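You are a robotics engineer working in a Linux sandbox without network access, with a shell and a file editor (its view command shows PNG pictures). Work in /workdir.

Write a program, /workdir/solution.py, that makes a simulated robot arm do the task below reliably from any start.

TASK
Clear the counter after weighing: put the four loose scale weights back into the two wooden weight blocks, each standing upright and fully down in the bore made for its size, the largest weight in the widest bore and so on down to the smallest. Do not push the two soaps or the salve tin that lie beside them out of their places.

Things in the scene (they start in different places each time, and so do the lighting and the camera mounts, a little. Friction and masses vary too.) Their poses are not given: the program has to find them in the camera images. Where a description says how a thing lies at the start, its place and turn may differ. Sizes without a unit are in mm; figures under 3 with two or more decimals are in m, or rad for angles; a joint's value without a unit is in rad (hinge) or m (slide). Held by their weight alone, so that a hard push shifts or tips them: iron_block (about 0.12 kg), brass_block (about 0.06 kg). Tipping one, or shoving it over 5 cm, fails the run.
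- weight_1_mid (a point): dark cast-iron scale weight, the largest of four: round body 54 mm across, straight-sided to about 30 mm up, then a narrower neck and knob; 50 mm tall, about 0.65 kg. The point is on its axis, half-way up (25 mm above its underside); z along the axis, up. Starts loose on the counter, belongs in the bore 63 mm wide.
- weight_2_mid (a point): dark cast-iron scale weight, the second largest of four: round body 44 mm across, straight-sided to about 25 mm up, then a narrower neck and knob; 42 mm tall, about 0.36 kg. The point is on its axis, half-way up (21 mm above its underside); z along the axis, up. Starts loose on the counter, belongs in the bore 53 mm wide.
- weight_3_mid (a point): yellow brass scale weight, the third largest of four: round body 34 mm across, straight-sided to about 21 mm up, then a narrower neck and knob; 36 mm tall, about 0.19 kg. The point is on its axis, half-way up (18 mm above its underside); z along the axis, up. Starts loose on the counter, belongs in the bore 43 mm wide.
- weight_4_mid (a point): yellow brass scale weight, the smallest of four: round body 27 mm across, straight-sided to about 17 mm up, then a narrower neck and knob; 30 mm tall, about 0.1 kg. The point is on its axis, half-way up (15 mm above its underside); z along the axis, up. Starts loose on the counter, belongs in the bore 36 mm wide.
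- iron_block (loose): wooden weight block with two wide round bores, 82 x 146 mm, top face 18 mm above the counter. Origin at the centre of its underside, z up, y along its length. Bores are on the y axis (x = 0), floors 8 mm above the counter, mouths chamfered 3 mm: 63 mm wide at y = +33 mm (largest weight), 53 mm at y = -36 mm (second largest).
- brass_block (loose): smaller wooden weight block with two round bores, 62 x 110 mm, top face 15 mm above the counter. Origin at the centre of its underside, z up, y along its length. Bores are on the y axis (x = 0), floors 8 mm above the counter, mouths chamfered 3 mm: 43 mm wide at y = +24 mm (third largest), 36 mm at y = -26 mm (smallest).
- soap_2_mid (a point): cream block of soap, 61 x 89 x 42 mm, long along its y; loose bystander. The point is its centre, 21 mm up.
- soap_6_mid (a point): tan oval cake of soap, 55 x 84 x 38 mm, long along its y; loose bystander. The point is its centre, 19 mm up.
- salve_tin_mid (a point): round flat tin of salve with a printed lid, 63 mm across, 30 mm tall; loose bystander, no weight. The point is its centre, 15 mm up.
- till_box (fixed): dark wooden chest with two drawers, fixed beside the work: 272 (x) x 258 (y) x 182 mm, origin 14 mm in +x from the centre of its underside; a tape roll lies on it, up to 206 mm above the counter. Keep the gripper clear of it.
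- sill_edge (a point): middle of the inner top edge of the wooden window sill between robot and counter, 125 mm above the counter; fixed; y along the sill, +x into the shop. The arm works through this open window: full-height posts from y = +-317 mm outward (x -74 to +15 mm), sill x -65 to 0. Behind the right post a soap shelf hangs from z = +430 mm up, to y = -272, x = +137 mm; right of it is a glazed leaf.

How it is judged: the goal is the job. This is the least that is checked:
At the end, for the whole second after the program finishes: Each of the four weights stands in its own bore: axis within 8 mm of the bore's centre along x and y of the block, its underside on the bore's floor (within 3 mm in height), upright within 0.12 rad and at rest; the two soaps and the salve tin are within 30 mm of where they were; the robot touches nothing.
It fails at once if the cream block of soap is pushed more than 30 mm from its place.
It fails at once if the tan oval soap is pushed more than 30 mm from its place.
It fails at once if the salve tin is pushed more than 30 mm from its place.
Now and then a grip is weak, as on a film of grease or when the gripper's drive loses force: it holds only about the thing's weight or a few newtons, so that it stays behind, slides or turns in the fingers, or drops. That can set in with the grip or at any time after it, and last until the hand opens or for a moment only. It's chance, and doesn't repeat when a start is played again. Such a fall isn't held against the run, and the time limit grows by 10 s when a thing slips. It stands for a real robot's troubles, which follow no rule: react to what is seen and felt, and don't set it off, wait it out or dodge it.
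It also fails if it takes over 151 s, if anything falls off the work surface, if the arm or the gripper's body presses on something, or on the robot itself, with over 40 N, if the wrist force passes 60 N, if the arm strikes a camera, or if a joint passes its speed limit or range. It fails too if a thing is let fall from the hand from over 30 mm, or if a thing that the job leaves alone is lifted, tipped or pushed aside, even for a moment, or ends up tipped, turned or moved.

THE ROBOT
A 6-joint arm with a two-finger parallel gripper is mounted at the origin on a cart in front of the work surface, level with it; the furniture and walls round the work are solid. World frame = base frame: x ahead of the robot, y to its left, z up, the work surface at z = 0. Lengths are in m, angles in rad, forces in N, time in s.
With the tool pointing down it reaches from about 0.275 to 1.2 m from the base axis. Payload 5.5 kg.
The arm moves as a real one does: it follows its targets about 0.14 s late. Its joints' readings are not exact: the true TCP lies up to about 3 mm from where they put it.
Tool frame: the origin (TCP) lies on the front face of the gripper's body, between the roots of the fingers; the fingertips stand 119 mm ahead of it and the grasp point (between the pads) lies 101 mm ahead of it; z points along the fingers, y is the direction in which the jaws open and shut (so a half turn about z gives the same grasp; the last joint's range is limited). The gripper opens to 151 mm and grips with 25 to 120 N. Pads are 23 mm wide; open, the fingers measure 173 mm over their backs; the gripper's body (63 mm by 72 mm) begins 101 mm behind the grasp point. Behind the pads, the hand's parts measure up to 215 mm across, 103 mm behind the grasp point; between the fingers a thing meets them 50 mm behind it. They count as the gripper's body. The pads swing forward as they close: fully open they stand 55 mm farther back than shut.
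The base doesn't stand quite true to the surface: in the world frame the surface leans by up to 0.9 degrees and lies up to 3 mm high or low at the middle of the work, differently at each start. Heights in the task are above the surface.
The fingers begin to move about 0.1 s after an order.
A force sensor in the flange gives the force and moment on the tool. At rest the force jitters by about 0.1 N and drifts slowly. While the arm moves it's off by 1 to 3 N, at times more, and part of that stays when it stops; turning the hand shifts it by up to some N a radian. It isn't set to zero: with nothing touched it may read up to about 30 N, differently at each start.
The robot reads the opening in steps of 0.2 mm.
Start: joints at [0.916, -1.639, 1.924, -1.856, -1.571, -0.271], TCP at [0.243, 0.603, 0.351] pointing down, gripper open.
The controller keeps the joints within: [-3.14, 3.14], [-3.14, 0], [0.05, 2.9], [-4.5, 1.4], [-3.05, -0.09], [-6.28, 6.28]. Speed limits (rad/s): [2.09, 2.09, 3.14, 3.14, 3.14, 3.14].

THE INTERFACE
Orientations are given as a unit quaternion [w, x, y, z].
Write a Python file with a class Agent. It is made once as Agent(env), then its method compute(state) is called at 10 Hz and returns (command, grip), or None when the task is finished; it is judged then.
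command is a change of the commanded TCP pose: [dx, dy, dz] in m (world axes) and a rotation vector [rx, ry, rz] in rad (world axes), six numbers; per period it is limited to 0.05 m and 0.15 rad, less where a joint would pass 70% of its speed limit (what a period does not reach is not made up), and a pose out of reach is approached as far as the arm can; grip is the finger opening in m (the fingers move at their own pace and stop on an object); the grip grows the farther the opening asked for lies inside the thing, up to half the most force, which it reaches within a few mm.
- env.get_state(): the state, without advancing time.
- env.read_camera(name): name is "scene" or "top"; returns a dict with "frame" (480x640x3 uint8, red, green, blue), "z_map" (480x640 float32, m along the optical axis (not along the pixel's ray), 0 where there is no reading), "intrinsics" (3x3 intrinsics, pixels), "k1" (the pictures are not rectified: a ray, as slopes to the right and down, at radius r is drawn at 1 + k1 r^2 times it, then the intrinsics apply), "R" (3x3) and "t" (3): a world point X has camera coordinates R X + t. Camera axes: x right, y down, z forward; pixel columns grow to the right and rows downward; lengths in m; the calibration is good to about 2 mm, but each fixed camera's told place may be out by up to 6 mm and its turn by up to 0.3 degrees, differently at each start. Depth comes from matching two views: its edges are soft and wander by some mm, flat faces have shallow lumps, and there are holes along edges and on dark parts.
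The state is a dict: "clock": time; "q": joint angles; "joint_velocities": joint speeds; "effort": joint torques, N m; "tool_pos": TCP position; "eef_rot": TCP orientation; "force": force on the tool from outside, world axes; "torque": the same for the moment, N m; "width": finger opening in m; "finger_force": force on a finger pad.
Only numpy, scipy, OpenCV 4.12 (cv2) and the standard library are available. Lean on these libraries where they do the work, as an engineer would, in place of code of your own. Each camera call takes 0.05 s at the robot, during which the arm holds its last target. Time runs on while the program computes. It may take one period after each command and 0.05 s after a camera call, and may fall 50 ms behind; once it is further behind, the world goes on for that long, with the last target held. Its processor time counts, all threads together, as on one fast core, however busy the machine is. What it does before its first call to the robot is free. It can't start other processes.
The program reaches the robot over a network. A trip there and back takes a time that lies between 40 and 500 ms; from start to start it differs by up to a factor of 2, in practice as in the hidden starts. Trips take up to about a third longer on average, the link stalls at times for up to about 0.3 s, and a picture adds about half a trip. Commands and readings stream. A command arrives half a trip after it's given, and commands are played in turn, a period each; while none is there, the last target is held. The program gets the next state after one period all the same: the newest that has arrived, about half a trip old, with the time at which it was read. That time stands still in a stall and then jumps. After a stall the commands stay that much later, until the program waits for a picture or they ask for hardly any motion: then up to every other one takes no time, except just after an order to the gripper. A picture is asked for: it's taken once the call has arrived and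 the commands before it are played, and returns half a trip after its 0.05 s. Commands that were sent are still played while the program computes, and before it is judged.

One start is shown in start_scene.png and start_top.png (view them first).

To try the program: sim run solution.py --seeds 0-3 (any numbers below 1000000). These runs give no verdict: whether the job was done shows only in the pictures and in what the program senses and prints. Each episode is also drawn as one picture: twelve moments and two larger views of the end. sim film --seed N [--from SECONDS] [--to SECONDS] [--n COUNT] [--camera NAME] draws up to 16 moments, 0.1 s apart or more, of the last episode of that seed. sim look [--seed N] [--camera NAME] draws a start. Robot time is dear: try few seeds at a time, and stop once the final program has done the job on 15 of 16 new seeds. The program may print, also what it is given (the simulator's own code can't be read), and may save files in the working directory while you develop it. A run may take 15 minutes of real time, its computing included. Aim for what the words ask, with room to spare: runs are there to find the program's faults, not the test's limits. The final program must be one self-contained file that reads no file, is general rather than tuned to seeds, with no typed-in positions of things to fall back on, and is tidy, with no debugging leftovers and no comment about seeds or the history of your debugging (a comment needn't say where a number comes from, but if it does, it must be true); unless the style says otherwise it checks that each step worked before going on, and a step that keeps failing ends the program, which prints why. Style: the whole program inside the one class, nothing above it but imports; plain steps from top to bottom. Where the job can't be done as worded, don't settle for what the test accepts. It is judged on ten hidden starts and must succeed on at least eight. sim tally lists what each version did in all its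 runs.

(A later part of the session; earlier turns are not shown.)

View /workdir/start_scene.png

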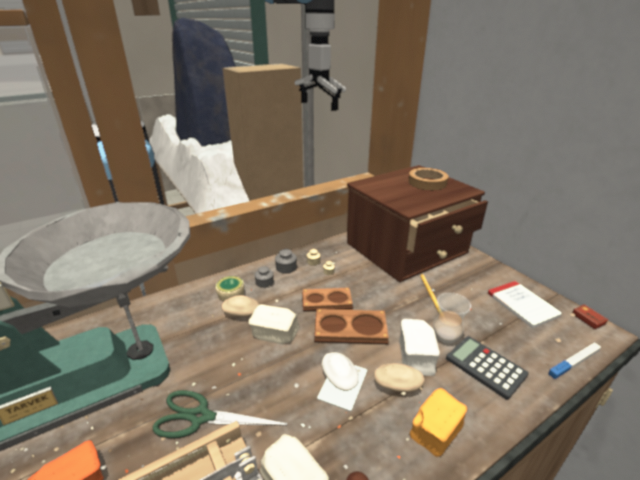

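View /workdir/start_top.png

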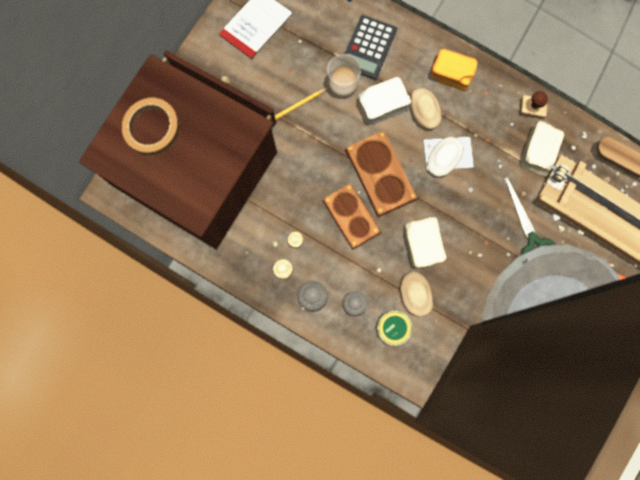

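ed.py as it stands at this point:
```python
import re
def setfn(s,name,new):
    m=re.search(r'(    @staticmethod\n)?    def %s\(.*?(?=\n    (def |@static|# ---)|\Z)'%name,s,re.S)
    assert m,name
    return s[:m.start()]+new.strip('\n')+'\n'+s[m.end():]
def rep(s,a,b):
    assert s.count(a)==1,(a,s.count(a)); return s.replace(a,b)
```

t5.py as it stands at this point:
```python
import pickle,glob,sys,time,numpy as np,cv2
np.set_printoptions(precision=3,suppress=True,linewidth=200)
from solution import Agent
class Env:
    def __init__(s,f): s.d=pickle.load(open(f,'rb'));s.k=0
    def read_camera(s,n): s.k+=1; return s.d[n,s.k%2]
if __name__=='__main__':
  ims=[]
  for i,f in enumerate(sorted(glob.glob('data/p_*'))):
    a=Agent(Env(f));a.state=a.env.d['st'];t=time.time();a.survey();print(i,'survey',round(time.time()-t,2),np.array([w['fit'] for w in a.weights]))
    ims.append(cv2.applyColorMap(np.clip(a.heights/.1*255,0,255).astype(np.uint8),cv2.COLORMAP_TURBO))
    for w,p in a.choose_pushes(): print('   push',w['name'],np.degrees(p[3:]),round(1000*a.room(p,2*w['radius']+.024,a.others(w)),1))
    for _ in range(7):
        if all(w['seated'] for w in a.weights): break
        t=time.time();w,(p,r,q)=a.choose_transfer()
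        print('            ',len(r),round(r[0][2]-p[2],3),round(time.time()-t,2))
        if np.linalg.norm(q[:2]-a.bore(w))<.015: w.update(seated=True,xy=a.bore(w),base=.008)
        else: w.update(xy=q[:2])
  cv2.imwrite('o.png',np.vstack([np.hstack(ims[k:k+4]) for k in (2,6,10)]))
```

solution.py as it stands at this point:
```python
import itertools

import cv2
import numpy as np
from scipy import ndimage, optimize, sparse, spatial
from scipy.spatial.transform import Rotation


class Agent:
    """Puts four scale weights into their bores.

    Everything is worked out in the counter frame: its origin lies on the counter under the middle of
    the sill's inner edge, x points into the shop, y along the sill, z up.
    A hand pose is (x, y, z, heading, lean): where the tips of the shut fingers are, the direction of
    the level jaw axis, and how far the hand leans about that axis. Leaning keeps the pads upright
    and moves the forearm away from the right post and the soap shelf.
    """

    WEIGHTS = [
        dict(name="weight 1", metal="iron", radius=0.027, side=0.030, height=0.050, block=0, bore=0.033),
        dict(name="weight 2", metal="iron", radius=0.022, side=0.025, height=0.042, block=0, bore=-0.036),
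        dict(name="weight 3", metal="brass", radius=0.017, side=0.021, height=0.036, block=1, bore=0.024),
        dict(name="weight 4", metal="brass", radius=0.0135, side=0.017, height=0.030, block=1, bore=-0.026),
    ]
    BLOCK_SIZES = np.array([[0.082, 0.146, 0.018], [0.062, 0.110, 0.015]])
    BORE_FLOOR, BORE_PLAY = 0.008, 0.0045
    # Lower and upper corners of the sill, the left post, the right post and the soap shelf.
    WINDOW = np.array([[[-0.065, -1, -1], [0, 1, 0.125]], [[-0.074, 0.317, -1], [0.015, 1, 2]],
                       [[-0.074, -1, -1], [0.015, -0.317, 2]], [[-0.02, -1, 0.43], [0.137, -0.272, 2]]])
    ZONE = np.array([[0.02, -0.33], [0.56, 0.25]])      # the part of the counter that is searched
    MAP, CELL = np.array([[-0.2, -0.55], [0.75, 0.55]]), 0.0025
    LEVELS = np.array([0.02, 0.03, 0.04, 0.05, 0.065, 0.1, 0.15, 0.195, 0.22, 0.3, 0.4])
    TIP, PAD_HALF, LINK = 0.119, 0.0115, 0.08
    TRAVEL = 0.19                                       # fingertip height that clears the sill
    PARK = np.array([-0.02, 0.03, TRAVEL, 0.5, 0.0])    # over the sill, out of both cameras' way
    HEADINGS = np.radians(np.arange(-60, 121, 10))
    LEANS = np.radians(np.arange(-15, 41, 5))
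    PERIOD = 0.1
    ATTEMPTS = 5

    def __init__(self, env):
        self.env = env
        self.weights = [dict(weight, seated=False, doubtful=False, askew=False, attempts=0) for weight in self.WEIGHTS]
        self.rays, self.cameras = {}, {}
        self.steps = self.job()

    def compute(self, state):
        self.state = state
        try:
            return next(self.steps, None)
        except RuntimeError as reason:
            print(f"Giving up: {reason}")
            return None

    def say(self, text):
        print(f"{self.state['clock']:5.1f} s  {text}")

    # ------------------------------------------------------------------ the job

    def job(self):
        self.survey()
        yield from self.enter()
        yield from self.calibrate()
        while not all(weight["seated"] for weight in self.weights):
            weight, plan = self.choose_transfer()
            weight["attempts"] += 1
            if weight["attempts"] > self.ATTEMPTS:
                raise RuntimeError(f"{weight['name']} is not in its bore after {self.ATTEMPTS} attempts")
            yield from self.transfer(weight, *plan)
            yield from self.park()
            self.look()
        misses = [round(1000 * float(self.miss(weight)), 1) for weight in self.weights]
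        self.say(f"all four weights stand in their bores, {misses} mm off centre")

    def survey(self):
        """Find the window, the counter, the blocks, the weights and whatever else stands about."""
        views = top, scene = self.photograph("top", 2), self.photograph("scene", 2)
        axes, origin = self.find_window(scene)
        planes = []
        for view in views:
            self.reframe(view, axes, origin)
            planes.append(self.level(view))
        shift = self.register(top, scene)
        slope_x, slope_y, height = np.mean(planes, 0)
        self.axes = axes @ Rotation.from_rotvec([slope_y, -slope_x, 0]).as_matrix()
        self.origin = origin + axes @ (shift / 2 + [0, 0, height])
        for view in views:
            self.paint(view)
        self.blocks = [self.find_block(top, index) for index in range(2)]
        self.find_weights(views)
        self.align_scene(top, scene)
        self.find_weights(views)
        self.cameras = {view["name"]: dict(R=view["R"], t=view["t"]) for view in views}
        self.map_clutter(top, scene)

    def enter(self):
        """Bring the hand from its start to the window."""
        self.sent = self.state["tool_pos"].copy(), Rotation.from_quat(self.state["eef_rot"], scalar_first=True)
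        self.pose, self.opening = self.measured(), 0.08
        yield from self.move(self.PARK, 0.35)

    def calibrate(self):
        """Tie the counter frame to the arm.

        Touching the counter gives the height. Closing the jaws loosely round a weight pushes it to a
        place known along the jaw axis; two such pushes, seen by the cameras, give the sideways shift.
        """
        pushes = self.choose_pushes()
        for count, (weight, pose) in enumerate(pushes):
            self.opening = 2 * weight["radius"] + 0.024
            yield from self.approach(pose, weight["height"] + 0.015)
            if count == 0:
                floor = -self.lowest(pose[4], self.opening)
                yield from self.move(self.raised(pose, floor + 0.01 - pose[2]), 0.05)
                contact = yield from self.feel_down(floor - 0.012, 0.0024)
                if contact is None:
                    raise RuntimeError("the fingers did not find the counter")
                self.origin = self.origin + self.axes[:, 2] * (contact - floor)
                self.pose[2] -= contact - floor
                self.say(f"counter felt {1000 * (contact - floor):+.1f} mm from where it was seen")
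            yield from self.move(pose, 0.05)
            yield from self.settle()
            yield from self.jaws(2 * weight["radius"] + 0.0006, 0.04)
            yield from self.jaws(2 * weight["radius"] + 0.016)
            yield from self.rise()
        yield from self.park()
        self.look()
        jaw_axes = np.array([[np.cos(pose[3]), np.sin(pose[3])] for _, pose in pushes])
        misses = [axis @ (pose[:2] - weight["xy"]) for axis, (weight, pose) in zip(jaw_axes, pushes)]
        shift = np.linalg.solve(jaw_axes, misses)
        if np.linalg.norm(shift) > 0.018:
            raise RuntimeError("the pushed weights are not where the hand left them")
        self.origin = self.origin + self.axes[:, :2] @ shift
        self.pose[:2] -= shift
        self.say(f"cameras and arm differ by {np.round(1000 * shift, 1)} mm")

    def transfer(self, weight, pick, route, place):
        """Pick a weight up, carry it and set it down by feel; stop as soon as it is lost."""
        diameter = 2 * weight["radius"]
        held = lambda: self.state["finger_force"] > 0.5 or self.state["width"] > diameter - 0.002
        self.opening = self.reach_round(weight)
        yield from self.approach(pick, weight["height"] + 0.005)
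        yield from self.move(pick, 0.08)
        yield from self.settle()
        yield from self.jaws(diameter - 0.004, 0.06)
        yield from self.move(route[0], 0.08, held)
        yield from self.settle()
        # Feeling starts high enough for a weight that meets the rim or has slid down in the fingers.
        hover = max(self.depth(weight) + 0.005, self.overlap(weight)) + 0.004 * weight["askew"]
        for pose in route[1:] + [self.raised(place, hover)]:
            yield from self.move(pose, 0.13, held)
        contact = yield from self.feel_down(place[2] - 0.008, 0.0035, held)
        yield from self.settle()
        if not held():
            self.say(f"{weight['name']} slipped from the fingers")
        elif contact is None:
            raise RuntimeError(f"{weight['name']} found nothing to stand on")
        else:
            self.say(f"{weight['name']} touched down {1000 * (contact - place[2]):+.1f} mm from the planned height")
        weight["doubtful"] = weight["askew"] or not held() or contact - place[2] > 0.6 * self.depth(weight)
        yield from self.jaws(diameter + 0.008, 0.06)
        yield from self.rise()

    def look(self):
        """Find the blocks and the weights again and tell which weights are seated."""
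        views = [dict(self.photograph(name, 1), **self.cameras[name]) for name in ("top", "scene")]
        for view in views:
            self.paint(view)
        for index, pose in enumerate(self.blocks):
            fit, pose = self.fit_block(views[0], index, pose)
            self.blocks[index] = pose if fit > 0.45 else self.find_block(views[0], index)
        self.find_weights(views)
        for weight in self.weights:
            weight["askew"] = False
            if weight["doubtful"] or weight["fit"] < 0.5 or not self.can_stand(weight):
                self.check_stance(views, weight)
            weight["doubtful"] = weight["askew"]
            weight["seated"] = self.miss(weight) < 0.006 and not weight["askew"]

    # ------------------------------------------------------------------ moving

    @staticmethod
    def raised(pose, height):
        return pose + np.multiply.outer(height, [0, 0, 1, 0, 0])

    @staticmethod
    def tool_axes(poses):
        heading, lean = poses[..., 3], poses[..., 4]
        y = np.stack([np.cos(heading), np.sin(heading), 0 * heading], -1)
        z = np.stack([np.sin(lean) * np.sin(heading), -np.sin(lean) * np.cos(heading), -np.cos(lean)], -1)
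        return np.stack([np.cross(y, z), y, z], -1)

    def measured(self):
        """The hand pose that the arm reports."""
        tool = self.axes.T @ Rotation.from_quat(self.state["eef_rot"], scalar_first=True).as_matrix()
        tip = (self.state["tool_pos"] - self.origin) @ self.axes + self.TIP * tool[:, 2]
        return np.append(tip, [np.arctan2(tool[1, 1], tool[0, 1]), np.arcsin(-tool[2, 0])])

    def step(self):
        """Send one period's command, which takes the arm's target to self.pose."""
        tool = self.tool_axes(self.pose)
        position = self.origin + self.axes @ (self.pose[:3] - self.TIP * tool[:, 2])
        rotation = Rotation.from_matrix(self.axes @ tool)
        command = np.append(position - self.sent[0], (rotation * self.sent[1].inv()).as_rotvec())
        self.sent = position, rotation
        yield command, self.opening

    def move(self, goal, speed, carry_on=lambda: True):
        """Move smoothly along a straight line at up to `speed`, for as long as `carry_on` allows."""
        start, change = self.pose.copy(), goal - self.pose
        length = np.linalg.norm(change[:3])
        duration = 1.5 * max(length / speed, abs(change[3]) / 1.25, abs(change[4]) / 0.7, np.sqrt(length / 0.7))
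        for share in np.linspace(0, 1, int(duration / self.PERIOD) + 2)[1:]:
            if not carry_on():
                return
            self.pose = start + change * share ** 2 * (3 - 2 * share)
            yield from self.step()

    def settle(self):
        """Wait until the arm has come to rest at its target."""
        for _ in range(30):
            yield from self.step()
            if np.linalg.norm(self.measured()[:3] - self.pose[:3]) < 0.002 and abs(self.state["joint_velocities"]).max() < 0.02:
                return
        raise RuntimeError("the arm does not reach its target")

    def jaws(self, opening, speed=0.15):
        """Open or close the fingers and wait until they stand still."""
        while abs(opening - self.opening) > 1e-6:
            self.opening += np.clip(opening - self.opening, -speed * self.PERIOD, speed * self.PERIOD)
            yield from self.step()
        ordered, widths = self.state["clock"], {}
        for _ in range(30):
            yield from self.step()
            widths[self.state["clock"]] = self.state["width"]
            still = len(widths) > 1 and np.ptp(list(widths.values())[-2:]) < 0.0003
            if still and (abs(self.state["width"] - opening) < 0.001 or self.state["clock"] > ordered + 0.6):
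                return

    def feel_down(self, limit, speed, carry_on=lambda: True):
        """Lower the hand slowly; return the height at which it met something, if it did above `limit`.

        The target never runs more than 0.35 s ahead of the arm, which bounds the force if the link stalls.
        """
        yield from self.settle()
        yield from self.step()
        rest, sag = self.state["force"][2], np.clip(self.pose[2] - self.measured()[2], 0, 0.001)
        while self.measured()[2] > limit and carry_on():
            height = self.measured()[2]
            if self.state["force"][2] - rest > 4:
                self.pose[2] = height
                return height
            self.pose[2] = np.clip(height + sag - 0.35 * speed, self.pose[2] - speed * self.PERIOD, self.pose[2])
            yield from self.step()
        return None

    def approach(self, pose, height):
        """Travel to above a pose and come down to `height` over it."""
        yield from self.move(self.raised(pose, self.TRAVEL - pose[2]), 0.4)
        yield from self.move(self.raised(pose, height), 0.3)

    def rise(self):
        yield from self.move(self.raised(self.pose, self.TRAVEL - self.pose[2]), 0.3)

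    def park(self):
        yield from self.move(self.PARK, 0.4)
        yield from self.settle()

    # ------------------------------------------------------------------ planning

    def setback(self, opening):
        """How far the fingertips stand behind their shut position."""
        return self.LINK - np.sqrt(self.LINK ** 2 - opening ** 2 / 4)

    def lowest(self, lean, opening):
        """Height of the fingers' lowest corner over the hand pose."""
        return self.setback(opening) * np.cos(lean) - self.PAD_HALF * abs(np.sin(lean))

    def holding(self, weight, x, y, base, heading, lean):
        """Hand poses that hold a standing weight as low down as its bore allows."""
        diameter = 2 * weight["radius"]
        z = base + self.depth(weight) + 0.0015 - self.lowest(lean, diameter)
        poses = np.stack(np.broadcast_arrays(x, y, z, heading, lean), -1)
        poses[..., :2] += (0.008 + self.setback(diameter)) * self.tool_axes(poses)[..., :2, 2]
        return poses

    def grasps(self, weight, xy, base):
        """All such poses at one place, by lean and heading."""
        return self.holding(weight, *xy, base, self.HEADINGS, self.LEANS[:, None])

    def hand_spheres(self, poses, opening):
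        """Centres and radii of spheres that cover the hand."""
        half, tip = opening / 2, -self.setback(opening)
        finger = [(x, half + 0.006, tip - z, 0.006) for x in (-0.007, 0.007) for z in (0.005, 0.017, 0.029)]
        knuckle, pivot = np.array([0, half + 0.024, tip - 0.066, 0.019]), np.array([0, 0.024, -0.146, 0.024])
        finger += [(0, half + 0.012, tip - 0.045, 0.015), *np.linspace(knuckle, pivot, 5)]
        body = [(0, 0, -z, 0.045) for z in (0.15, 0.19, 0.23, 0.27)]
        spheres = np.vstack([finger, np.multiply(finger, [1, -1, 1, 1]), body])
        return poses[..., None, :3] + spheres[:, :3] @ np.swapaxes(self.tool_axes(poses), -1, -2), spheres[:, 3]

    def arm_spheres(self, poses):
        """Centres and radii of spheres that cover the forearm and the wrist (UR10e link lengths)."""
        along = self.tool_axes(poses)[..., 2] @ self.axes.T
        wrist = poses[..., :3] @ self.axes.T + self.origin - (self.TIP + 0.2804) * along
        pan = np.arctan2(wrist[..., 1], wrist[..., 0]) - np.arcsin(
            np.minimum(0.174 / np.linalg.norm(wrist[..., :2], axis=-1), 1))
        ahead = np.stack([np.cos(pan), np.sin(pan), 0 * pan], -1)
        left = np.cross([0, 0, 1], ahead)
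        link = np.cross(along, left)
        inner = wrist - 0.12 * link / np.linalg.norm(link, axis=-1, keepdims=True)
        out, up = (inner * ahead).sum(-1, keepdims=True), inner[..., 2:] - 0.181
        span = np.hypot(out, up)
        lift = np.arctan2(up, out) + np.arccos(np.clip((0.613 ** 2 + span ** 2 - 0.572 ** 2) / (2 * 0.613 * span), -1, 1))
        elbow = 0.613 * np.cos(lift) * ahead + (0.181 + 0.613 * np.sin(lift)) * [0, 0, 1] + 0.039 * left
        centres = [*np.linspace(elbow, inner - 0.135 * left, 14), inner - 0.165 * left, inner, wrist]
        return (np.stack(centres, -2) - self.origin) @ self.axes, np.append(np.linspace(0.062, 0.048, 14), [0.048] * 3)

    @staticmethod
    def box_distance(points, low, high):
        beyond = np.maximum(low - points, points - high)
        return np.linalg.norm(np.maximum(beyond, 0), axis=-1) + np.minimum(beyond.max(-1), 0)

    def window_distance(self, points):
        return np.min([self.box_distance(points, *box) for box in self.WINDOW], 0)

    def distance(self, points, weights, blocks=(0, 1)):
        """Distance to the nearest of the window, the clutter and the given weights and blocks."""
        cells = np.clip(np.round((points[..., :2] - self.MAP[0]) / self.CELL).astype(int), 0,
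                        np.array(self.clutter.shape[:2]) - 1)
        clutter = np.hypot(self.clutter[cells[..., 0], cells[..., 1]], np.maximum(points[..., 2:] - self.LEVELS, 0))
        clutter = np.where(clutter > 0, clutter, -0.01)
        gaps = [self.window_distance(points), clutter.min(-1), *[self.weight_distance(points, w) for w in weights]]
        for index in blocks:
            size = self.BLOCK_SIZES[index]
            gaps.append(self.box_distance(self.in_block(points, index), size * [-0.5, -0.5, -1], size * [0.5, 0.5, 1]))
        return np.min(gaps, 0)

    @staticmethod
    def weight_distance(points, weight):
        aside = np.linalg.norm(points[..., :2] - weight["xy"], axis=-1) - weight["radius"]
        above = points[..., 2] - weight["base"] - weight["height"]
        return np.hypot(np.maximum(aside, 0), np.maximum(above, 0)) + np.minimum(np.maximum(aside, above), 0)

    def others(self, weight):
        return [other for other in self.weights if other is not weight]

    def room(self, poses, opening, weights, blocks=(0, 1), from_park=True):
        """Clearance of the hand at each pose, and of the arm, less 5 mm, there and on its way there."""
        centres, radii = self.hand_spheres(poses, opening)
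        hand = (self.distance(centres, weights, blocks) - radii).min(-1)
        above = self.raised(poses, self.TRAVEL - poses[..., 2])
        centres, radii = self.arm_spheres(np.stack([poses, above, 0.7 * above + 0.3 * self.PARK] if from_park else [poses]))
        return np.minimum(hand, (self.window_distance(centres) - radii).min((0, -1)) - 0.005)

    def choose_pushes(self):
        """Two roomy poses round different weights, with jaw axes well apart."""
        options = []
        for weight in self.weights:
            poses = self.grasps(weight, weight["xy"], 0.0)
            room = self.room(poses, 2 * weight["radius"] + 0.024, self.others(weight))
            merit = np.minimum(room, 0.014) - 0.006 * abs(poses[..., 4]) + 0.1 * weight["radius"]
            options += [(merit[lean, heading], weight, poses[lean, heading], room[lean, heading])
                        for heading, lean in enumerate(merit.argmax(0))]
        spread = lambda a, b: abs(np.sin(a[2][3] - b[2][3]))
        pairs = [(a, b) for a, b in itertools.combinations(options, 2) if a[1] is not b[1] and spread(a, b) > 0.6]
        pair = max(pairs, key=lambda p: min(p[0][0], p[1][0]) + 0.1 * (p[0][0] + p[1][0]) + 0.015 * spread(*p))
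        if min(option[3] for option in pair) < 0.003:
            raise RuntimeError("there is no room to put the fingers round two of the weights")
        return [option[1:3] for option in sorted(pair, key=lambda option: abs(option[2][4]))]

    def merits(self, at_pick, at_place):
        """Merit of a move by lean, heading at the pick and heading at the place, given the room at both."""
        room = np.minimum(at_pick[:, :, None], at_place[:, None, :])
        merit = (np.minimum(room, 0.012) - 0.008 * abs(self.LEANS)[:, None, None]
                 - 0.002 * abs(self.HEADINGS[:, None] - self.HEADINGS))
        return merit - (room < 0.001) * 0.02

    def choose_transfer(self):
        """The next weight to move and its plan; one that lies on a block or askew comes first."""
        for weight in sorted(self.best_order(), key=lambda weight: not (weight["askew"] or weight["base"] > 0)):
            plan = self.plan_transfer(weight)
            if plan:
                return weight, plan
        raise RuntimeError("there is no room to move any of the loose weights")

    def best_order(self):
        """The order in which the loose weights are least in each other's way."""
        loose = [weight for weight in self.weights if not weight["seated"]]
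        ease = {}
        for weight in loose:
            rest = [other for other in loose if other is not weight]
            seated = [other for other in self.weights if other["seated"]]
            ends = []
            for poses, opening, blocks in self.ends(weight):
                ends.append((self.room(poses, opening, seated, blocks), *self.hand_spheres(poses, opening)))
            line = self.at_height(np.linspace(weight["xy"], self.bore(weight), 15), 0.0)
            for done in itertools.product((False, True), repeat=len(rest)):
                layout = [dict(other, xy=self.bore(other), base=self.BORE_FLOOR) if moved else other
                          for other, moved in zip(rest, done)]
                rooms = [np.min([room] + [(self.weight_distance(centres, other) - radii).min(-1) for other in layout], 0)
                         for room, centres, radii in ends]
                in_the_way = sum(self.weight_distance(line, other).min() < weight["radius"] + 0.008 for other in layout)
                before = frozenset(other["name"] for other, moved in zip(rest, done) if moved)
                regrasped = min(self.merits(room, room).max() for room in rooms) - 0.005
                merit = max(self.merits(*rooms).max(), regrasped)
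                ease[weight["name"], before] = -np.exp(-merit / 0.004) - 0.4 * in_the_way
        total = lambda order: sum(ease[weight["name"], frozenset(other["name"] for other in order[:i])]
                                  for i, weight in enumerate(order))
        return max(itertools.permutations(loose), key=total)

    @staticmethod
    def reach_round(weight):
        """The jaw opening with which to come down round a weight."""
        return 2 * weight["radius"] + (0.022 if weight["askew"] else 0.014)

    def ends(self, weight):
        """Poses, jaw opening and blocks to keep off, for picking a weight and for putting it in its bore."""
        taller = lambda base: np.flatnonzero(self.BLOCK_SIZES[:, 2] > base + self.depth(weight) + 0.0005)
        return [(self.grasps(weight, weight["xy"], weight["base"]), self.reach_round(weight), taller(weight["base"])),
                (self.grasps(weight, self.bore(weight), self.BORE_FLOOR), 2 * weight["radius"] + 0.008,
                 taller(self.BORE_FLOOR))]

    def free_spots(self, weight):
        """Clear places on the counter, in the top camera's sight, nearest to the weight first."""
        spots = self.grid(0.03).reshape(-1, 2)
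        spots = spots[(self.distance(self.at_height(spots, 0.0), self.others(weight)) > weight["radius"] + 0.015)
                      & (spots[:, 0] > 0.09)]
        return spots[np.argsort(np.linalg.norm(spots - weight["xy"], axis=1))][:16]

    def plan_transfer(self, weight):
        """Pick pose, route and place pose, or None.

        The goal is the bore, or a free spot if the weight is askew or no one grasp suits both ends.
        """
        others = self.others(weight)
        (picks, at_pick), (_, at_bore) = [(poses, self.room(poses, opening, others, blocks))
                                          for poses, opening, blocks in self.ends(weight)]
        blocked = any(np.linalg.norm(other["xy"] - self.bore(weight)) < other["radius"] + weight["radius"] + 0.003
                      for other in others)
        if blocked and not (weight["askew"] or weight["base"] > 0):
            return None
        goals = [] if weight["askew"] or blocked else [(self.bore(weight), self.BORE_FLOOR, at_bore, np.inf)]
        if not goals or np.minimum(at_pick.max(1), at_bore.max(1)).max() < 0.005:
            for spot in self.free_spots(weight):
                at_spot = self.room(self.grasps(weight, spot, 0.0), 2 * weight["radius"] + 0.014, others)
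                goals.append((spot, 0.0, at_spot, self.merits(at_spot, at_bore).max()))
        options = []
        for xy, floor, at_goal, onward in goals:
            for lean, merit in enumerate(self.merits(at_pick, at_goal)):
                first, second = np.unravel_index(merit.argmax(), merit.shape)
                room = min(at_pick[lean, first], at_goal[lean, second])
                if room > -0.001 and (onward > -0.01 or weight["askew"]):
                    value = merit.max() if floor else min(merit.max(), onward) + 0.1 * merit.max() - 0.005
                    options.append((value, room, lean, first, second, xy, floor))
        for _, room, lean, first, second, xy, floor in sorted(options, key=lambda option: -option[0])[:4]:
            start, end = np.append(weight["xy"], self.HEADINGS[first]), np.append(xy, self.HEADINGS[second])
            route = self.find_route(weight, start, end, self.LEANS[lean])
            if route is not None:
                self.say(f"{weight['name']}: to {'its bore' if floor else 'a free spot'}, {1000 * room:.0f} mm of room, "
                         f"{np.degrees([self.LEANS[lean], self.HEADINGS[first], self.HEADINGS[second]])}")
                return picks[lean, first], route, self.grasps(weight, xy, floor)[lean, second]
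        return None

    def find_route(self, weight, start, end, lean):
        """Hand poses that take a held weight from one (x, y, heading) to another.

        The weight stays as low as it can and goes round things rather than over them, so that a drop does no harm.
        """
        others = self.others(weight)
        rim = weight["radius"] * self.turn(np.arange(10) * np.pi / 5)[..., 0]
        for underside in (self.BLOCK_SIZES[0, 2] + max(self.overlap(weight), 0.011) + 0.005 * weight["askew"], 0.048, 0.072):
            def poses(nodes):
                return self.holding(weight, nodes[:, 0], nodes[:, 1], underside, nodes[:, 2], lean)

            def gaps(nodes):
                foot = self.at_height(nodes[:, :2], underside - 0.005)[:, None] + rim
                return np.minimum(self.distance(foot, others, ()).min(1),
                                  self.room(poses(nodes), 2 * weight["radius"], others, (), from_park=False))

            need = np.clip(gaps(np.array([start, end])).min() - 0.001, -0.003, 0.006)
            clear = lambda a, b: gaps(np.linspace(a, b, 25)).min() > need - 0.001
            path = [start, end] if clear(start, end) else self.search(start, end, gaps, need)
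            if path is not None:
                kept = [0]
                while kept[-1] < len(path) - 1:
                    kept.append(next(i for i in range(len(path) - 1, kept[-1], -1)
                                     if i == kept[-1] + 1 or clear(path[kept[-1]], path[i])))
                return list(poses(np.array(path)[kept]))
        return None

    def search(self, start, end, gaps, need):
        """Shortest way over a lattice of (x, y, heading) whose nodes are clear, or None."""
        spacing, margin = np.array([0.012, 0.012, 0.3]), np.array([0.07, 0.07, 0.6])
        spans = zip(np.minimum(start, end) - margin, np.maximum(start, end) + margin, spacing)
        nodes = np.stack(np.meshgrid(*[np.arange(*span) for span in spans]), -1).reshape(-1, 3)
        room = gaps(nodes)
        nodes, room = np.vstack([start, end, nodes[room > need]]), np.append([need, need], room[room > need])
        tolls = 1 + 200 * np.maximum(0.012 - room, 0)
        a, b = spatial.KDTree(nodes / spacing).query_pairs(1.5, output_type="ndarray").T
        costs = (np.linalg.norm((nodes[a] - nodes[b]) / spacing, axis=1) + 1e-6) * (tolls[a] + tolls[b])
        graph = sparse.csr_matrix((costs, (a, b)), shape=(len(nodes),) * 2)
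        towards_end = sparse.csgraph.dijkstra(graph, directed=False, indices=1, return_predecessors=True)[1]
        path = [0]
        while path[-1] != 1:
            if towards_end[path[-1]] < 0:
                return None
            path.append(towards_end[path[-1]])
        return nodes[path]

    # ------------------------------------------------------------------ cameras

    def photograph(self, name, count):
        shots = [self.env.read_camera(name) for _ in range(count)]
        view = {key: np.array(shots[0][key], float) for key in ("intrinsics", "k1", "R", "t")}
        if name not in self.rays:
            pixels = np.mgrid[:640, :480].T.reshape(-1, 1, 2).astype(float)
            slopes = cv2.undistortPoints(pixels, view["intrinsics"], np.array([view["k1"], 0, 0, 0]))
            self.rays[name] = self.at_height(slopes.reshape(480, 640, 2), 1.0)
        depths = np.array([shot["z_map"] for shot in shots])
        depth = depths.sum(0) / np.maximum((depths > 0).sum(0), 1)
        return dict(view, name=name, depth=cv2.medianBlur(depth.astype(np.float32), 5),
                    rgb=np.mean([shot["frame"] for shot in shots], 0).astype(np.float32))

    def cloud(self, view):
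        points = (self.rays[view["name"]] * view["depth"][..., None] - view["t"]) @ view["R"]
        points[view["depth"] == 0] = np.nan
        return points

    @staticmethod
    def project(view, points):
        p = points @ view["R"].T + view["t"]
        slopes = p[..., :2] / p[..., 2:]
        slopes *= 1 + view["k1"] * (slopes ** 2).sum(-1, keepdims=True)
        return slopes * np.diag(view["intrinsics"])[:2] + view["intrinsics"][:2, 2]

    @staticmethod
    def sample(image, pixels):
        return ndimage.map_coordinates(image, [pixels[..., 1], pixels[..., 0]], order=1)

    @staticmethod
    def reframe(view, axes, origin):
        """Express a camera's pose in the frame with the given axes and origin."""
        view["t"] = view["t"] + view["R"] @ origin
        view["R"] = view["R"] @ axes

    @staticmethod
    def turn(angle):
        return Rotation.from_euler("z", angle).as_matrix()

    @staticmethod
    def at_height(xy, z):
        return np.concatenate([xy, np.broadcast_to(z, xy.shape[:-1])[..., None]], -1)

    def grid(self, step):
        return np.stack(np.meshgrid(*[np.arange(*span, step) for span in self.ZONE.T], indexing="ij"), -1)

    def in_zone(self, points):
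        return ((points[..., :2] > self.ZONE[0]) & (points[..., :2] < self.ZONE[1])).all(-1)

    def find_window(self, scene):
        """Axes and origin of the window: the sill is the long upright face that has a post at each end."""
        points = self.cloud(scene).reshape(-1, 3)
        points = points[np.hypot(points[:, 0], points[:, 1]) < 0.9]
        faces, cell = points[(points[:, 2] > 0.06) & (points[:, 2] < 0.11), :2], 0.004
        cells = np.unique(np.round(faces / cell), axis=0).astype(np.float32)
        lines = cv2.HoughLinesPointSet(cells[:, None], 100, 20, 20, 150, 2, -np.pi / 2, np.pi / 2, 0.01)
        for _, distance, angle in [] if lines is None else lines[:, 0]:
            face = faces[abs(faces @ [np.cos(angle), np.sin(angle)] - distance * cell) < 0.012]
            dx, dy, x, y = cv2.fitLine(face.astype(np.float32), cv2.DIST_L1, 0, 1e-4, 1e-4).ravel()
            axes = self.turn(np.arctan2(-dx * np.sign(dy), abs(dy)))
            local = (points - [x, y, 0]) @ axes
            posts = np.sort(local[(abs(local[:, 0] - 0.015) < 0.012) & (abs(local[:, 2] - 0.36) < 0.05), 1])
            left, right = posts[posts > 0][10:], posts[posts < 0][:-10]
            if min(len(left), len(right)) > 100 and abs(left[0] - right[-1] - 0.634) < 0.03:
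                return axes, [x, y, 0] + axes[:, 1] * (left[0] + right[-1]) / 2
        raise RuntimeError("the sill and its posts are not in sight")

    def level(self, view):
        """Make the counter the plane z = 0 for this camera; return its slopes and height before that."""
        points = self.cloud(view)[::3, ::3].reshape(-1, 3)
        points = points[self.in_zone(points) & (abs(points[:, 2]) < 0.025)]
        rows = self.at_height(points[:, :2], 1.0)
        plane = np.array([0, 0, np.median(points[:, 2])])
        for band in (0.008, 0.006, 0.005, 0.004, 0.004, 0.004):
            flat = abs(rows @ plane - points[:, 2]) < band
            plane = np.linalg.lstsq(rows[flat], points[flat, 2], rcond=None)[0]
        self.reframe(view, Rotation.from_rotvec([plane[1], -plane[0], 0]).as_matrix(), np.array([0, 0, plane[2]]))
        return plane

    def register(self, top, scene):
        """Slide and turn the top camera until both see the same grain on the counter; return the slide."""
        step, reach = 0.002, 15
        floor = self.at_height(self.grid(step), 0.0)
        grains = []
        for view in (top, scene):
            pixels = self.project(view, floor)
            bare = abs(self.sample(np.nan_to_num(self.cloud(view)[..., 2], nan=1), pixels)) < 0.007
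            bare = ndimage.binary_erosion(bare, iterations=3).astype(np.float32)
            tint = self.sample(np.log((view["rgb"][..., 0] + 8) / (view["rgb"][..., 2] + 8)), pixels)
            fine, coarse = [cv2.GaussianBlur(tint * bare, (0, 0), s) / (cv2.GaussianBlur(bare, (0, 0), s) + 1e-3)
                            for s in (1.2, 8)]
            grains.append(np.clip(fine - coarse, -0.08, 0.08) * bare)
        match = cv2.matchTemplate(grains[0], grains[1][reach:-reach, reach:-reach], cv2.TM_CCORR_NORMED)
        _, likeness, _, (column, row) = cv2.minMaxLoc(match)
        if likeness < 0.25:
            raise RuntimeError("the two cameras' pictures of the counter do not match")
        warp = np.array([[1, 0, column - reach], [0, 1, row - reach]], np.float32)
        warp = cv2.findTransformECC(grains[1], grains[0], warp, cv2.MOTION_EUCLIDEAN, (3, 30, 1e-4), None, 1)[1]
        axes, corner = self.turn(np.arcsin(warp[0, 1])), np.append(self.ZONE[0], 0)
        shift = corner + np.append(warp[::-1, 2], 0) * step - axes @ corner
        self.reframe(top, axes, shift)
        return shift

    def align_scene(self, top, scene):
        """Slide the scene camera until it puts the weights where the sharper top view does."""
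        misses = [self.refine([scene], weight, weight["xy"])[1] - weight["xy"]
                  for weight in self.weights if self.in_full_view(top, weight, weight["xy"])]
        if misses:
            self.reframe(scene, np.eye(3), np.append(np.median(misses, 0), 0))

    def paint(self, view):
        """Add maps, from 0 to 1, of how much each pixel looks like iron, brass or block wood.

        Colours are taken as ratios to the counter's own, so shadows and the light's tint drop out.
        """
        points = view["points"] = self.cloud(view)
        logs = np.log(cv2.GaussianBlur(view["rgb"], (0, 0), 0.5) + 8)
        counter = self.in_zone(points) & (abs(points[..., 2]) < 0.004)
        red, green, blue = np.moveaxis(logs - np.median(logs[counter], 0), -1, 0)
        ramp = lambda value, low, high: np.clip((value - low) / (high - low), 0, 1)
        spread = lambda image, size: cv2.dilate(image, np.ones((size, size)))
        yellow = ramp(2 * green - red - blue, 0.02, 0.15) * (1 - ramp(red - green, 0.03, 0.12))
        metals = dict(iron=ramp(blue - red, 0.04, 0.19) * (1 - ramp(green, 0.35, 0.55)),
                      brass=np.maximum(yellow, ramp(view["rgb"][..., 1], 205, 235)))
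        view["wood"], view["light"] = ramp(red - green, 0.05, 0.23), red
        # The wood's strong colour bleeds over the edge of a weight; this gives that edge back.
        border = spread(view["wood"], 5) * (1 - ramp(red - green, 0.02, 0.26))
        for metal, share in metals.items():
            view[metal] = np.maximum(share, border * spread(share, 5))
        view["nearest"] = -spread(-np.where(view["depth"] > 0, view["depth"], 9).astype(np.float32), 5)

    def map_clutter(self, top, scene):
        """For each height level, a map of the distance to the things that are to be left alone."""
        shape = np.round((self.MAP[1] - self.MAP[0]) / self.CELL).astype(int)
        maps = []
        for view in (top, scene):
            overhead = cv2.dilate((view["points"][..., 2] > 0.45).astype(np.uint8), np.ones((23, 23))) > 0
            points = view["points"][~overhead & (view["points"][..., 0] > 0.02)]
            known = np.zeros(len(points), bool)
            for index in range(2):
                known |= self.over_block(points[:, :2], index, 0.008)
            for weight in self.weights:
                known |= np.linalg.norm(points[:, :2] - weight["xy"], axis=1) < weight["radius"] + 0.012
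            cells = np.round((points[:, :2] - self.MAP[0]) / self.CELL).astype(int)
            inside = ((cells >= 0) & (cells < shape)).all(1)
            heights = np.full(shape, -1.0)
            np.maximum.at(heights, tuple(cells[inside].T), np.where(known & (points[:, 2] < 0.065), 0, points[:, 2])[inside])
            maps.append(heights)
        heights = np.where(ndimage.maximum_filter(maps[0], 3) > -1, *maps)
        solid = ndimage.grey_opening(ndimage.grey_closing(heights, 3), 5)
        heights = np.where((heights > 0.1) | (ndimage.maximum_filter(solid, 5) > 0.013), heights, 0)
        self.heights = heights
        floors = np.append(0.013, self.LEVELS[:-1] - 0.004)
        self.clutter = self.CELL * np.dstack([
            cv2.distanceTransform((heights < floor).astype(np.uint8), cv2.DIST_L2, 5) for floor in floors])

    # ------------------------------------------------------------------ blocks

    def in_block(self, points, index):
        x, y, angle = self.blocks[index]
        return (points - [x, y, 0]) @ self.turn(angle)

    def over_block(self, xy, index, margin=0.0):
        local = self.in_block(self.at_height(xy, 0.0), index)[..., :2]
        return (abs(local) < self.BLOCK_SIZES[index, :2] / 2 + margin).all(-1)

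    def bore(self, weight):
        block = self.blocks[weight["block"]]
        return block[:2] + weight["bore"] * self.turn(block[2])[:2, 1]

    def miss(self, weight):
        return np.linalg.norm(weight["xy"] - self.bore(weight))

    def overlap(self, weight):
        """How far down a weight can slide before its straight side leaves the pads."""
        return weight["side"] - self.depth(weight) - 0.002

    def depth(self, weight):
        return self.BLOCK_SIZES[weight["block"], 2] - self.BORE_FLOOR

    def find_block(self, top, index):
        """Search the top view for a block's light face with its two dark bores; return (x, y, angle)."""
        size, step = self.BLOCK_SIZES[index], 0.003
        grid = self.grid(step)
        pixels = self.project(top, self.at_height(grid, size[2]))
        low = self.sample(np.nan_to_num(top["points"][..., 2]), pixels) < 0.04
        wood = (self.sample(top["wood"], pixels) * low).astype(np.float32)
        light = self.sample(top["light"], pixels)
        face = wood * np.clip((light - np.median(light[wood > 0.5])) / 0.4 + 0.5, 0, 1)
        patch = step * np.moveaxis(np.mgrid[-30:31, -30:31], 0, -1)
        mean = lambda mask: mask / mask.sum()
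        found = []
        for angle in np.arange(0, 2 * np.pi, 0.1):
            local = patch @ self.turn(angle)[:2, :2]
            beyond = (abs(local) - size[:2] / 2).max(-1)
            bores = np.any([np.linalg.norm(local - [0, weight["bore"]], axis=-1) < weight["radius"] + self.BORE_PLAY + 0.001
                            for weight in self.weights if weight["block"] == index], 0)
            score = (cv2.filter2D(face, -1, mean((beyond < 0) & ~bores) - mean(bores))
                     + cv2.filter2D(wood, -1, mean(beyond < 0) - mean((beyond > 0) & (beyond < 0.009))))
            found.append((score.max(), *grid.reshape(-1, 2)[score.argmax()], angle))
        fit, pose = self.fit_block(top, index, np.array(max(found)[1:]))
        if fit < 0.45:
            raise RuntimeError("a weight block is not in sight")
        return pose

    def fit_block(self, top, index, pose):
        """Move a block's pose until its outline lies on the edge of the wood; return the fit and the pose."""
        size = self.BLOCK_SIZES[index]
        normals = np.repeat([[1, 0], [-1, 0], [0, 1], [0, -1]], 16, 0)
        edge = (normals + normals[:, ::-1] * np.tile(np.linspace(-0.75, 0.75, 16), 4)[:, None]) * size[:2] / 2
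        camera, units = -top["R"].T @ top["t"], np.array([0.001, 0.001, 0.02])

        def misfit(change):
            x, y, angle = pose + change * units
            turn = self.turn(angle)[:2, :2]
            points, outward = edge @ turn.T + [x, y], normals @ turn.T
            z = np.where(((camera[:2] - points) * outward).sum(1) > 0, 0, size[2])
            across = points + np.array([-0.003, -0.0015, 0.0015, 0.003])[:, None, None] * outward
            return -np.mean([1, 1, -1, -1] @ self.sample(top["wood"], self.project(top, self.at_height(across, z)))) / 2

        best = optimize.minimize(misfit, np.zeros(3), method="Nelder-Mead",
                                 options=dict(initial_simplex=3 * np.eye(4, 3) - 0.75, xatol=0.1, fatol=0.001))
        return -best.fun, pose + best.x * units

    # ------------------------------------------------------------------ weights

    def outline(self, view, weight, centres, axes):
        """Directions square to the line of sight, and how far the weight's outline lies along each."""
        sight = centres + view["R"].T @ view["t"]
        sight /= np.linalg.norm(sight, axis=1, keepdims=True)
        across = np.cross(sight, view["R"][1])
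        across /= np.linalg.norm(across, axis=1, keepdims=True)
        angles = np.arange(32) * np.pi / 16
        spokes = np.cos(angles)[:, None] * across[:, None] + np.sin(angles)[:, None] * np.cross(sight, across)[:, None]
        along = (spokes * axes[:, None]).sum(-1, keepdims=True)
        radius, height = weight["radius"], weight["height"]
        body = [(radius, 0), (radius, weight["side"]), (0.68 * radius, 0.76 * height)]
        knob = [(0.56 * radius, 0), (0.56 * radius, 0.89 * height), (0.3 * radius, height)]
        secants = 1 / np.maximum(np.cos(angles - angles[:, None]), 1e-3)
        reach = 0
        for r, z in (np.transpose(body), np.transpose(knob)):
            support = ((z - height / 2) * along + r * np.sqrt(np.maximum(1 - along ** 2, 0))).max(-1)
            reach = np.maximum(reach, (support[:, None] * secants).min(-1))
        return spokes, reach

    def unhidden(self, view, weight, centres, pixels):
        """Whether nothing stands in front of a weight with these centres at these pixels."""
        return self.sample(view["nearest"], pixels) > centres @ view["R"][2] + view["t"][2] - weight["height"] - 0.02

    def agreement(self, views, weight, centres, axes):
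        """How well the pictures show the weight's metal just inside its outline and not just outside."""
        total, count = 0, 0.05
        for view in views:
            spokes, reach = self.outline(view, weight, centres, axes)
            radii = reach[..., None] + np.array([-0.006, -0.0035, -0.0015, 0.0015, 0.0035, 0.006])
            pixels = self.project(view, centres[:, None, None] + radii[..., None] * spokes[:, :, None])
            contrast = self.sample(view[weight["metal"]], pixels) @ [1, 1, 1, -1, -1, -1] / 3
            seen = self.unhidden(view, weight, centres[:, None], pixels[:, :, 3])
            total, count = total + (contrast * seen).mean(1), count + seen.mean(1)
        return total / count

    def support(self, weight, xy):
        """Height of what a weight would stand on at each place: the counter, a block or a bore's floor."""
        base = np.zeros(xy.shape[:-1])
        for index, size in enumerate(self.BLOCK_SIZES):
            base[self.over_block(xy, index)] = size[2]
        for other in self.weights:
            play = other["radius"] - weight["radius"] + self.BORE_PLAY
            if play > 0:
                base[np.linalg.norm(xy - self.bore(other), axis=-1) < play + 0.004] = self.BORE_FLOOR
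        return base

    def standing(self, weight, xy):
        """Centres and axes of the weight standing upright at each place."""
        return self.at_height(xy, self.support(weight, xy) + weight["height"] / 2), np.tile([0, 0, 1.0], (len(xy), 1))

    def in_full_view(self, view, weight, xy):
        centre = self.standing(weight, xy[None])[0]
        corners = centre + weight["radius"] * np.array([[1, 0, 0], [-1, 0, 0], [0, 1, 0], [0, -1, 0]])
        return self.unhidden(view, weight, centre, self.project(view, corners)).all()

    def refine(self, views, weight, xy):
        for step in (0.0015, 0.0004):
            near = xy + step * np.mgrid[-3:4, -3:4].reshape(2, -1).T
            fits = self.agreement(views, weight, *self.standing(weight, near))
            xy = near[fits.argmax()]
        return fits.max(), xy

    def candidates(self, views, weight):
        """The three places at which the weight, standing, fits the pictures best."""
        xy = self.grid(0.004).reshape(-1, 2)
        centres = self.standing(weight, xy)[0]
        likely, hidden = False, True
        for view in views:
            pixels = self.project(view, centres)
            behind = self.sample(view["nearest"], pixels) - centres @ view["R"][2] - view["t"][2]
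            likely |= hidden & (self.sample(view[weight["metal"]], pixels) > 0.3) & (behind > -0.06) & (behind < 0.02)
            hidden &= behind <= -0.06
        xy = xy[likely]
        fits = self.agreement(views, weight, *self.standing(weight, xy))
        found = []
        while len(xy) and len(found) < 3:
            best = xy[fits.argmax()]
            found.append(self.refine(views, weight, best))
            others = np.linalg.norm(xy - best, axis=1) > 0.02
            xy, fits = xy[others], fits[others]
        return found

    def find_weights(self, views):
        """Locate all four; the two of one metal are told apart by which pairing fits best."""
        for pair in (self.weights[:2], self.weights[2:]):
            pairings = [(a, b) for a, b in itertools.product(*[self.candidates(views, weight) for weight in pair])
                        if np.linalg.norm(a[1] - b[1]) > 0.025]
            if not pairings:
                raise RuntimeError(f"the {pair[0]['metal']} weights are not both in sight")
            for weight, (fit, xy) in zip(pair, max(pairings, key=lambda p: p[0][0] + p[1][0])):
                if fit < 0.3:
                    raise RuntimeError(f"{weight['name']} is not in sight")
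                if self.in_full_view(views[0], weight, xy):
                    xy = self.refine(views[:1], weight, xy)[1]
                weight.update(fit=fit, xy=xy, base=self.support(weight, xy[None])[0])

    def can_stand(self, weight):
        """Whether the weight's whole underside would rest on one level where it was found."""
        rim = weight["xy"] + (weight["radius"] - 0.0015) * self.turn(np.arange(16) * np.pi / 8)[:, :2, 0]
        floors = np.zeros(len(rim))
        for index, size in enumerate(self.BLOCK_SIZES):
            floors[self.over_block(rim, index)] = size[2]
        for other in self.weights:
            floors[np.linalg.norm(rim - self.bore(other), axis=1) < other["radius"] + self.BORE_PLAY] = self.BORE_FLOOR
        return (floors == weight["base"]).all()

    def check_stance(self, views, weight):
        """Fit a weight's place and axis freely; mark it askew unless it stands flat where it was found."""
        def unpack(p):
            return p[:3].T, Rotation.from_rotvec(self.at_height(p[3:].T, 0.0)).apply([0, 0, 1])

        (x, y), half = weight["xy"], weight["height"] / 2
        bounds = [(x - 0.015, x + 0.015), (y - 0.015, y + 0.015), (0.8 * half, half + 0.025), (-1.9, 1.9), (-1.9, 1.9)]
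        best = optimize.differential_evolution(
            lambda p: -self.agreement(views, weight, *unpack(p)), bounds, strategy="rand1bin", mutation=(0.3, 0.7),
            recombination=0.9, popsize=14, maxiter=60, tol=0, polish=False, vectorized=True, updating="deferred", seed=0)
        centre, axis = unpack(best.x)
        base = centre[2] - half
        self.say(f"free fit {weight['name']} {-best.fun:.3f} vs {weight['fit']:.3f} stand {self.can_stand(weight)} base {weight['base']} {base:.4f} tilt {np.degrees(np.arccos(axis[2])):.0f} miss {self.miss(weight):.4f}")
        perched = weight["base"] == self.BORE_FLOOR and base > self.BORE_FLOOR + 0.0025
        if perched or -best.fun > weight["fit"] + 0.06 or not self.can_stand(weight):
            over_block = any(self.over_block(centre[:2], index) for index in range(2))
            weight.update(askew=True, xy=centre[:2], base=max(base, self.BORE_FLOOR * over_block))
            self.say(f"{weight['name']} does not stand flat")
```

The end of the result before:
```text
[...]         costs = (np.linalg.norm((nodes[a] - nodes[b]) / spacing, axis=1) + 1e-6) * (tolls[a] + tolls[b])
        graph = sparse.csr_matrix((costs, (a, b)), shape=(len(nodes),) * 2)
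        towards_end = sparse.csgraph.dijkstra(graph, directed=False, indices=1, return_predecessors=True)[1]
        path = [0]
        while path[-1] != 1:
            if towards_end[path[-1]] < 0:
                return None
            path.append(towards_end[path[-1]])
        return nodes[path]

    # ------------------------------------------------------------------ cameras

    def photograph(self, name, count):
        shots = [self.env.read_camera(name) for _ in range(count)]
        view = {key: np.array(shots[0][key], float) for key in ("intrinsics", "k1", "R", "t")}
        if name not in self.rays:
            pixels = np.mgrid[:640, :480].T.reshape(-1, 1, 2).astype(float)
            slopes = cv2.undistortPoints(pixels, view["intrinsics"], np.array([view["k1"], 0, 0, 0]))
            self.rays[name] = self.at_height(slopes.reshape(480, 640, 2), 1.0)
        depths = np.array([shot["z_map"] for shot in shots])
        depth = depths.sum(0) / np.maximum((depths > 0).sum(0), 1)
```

```bash
cd /workdir; cat > e11.py <<'E'
from ed import *
s=open('solution.py').read()
s=rep(s,'''        self.weights = [dict(weight, seated=False, doubtful=False, askew=False, attempts=0) for weight in self.WEIGHTS]
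''','''        self.weights = [dict(weight, seated=False, doubtful=False, askew=False, toppled=False, attempts=0)
                        for weight in self.WEIGHTS]
''')
s=rep(s,'''            weight["askew"] = False
            if weight["doubtful"] or weight["fit"] < 0.5 or not self.can_stand(weight):
''','''            weight.update(askew=False, toppled=False)
            at_the_wall = 0.004 < self.miss(weight) < 0.01
            if weight["doubtful"] or at_the_wall or weight["fit"] < 0.5 or not self.can_stand(weight):
''')
s=rep(s,"self.miss(weight) < 0.006 and","self.miss(weight) < 0.007 and")
s=rep(s,'(weight["radius"] - 0.0015) * self.turn','(weight["radius"] - 0.0025) * self.turn')
a=s.index('        self.say(f"free fit');b=s.index('does not stand flat")\n')+len('does not stand flat")\n')
s=s[:a]+'''        tilted = -best.fun > weight["fit"] + (0.06 if weight["base"] else 0.04)
        perched = weight["base"] == self.BORE_FLOOR and base > self.BORE_FLOOR + 0.0025
        if tilted or perched or not self.can_stand(weight):
            over_block = any(self.over_block(centre[:2], index) for index in range(2))
            weight.update(askew=True, toppled=tilted and axis[2] < 0.5, xy=centre[:2],
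                          base=max(base, self.BORE_FLOOR * over_block))
            self.say(f"{weight['name']} {'lies on its side' if weight['toppled'] else 'does not stand flat'}")
'''+s[b:]
s=setfn(s,'choose_transfer','''
    def choose_transfer(self):
        """The next weight to move and its plan; one that is askew or on a block comes first."""
        order = sorted(self.best_order(), key=lambda weight: not (weight["askew"] or weight["base"] > 0))
        for weight in order:
            plan = None if weight["toppled"] else self.plan_transfer(weight)
            if plan:
                return weight, plan
        raise RuntimeError("; ".join(
            f"{weight['name']} lies on its side and this program cannot right it" if weight["toppled"]
            else f"there is no room to move {weight['name']}" for weight in order))
''')
s=rep(s,'''                self.say(f"{weight['name']}: to {'its bore' if floor else 'a free spot'}, {1000 * room:.0f} mm of room, "
                         f"{np.degrees([self.LEANS[lean], self.HEADINGS[first], self.HEADINGS[second]])}")
''','''                goal = "its bore" if floor else "a free spot"
                self.say(f"{weight['name']} goes to {goal}, with {1000 * room:.0f} mm of room")
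''')
s=rep(s,'''        for underside in (self.BLOCK_SIZES[0, 2] + max(self.overlap(weight), 0.011) + 0.005 * weight["askew"], 0.048, 0.072):''',
'''        over_blocks = self.BLOCK_SIZES[0, 2] + max(self.overlap(weight), 0.011) + 0.005 * weight["askew"]
        for underside in (over_blocks, 0.048, 0.072):''')
s=rep(s,"The weight stays as low as it can and goes round things rather than over them, so that a drop does no harm.","The weight stays as low as it can and goes round things rather than over them.")
s=rep(s,"        self.heights = heights\n","")
s=rep(s,"def jaws(self, opening, speed=0.15):","def jaws(self, opening, speed):")
s=rep(s,'self.jaws(2 * weight["radius"] + 0.016)','self.jaws(2 * weight["radius"] + 0.016, 0.15)')
open('solution.py','w').write(s)
s=open('t5.py').read()
s=s[:s.index("if __name__")]+'''if __name__=='__main__':
  for i,f in enumerate(sorted(glob.glob('data/p_*'))):
    a=Agent(Env(f));a.state=a.env.d['st'];out=[];a.say=lambda t:out.append(t.replace('weight ','').replace('goes to its bore, with ','').replace(' mm of room',''))
    try:
        a.survey();out.append(f"fit {min(w['fit'] for w in a.weights):.2f} stand {all(a.can_stand(w) for w in a.weights)}")
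        P=a.choose_pushes();out.append('push '+str([round(1000*float(a.room(p,2*w['radius']+.024,a.others(w)))) for w,p in P])+f" {abs(np.sin(P[0][1][3]-P[1][1][3])):.2f}")
        for _ in range(8):
            if all(w['seated'] for w in a.weights): break
            w,(p,r,q)=a.choose_transfer();out[-1]+=f' n{len(r)} h{1000*(r[0][2]-p[2]):.0f}'
            if np.linalg.norm(q[:2]-a.bore(w))<.015: w.update(seated=True,xy=a.bore(w),base=.008)
            else: w.update(xy=q[:2]-(.008+a.setback(2*w['radius']))*a.tool_axes(q)[:2,2])
    except RuntimeError as e: out.append('FAIL '+str(e))
    print(i,' | '.join(out),flush=True)
'''
open('t5.py','w').write(s)
E
python3 e11.py && OMP_NUM_THREADS=1 timeout 900 python3 t5.py; awk 'length>120{print FILENAME": "FNR": "length}' solution.py
```

```text
0 fit 0.71 stand True | push [29, 13] 1.00 | 4 12 n2 h29 | 1 12 n2 h36 | 2 13 n2 h31 | 3 13 n3 h30
1 fit 0.68 stand True | push [20, 16] 1.00 | 2 17 n3 h31 | 1 9 n2 h36 | 3 12 n2 h30 | 4 10 n2 h29
2 fit 0.61 stand True | push [14, 17] 0.98 | 2 14 n2 h31 | 1 6 n4 h36 | 4 15 n3 h29 | 3 10 n2 h30
3 fit 0.64 stand True | push [15, 17] 0.98 | 2 12 n3 h31 | 1 5 n3 h36 | 4 10 n2 h29 | 3 11 n2 h30
4 fit 0.73 stand True | push [17, 18] 1.00 | 4 19 n2 h29 | 3 7 n2 h30 | 2 13 n2 h31 | 1 10 n3 h36
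5 fit 0.59 stand True | push [22, 22] 1.00 | 4 goes to a free spot, with 7 n2 h48 | 4 12 n2 h29 | 3 8 n2 h30 | 1 13 n2 h36 | 2 7 n2 h31
6 fit 0.67 stand True | push [15, 15] 1.00 | 1 13 n2 h36 | 2 8 n2 h31 | 4 12 n4 h29 | 3 5 n2 h72
7 fit 0.67 stand True | push [16, 14] 1.00 | 4 9 n2 h29 | 2 14 n2 h31 | 1 10 n3 h36 | 3 12 n3 h30
8 fit 0.65 stand True | push [14, 15] 1.00 | 3 17 n3 h30 | 4 10 n4 h29 | 2 15 n2 h31 | 1 goes to a free spot, with 12 n2 h36 | 1 10 n2 h36
9 fit 0.66 stand True | push [18, 15] 1.00 | 2 10 n3 h31 | 1 4 n3 h36 | 4 18 n2 h29 | 3 4 n3 h30
10 fit 0.69 stand True | push [14, 17] 0.98 | 2 14 n2 h31 | 1 11 n3 h48 | 4 13 n2 h29 | 3 11 n2 h30
11 fit 0.61 stand True | push [14, 16] 0.94 | 4 13 n2 h29 | 3 7 n4 h72 | 1 16 n2 h36 | 2 11 n2 h31
12 fit 0.65 stand True | push [22, 16] 1.00 | 2 14 n2 h31 | 1 10 n3 h36 | 3 12 n2 h30 | 4 9 n2 h29
13 fit 0.69 stand True | push [17, 14] 1.00 | 2 7 n2 h31 | 1 9 n3 h36 | 4 14 n2 h29 | 3 4 n3 h48
14 fit 0.66 stand True | push [15, 15] 0.98 | 2 11 n3 h31 | 3 11 n2 h30 | 4 8 n2 h29 | FAIL there is no room to move weight 1
15 fit 0.61 stand True | push [16, 16] 0.98 | 2 11 n3 h31 | 1 8 n2 h36 | 4 goes to a free spot, with 14 n2 h29 | 4 15 n2 h29 | 3 goes to a free spot, with 13 n2 h30 | 3 12 n3 h30
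16 fit 0.66 stand True | push [15, 16] 1.00 | 4 goes to a free spot, with 10 n2 h29 | 4 11 n2 h29 | 3 8 n2 h30 | 2 16 n2 h31 | 1 11 n2 h36
17 fit 0.66 stand True | push [20, 15] 0.98 | 4 11 n2 h29 | 2 12 n2 h31 | 3 6 n2 h30 | 1 14 n3 h36
18 fit 0.65 stand True | push [16, 18] 1.00 | 2 15 n2 h31 | 1 13 n3 h36 | 4 13 n2 h29 | 3 7 n2 h30
19 fit 0.63 stand True | push [15, 16] 1.00 | 4 14 n2 h29 | 3 goes to a free spot, with 9 n2 h30 | 1 13 n2 h36 | 3 13 n3 h30 | 2 12 n2 h31
20 fit 0.69 stand True | push [14, 14] 1.00 | 2 14 n2 h31 | 4 goes to a free spot, with 11 n2 h29 | 4 13 n3 h29 | 3 7 n4 h30 | 1 goes to a free spot, with 10 n2 h36 | 1 11 n3 h36
21 fit 0.55 stand True | push [14, 17] 1.00 | 4 13 n2 h29 | 3 10 n3 h72 | 1 13 n2 h36 | 2 10 n2 h31
22 fit 0.68 stand True | push [14, 14] 1.00 | 4 14 n2 h29 | 3 11 n4 h30 | 1 11 n2 h36 | 2 8 n2 h31
23 fit 0.68 stand True | push [17, 16] 0.98 | 1 12 n2 h36 | 2 8 n2 h31 | 4 12 n2 h29 | 3 7 n2 h30
24 fit 0.59 stand True | push [16, 17] 0.98 | 3 10 n3 h30 | 4 9 n2 h29 | 1 13 n2 h36 | 2 10 n2 h31
25 fit 0.67 stand True | push [21, 14] 1.00 | 1 10 n2 h36 | 2 5 n2 h31 | 3 14 n2 h30 | 4 8 n3 h29
26 fit 0.65 stand True | push [14, 15] 0.94 | 4 6 n4 h29 | 3 3 n3 h30 | 1 7 n4 h36 | 2 8 n2 h31
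27 fit 0.63 stand True | push [22, 15] 1.00 | 2 12 n2 h31 | 1 12 n3 h36 | 4 goes to a free spot, with 13 n2 h29 | 4 14 n3 h29 | 3 11 n5 h30
28 fit 0.70 stand True | push [15, 14] 1.00 | 1 7 n3 h36 | 3 12 n2 h30 | 2 9 n2 h31 | 4 11 n2 h29
29 fit 0.71 stand True | push [15, 17] 1.00 | 2 10 n3 h31 | 1 11 n2 h36 | 4 goes to a free spot, with 14 n2 h29 | 4 13 n2 h29 | 3 15 n3 h30
solution.py: 225: 128
solution.py: 315: 122
solution.py: 354: 124
solution.py: 405: 121
solution.py: 663: 125
solution.py: 711: 124
solution.py: 857: 121
```

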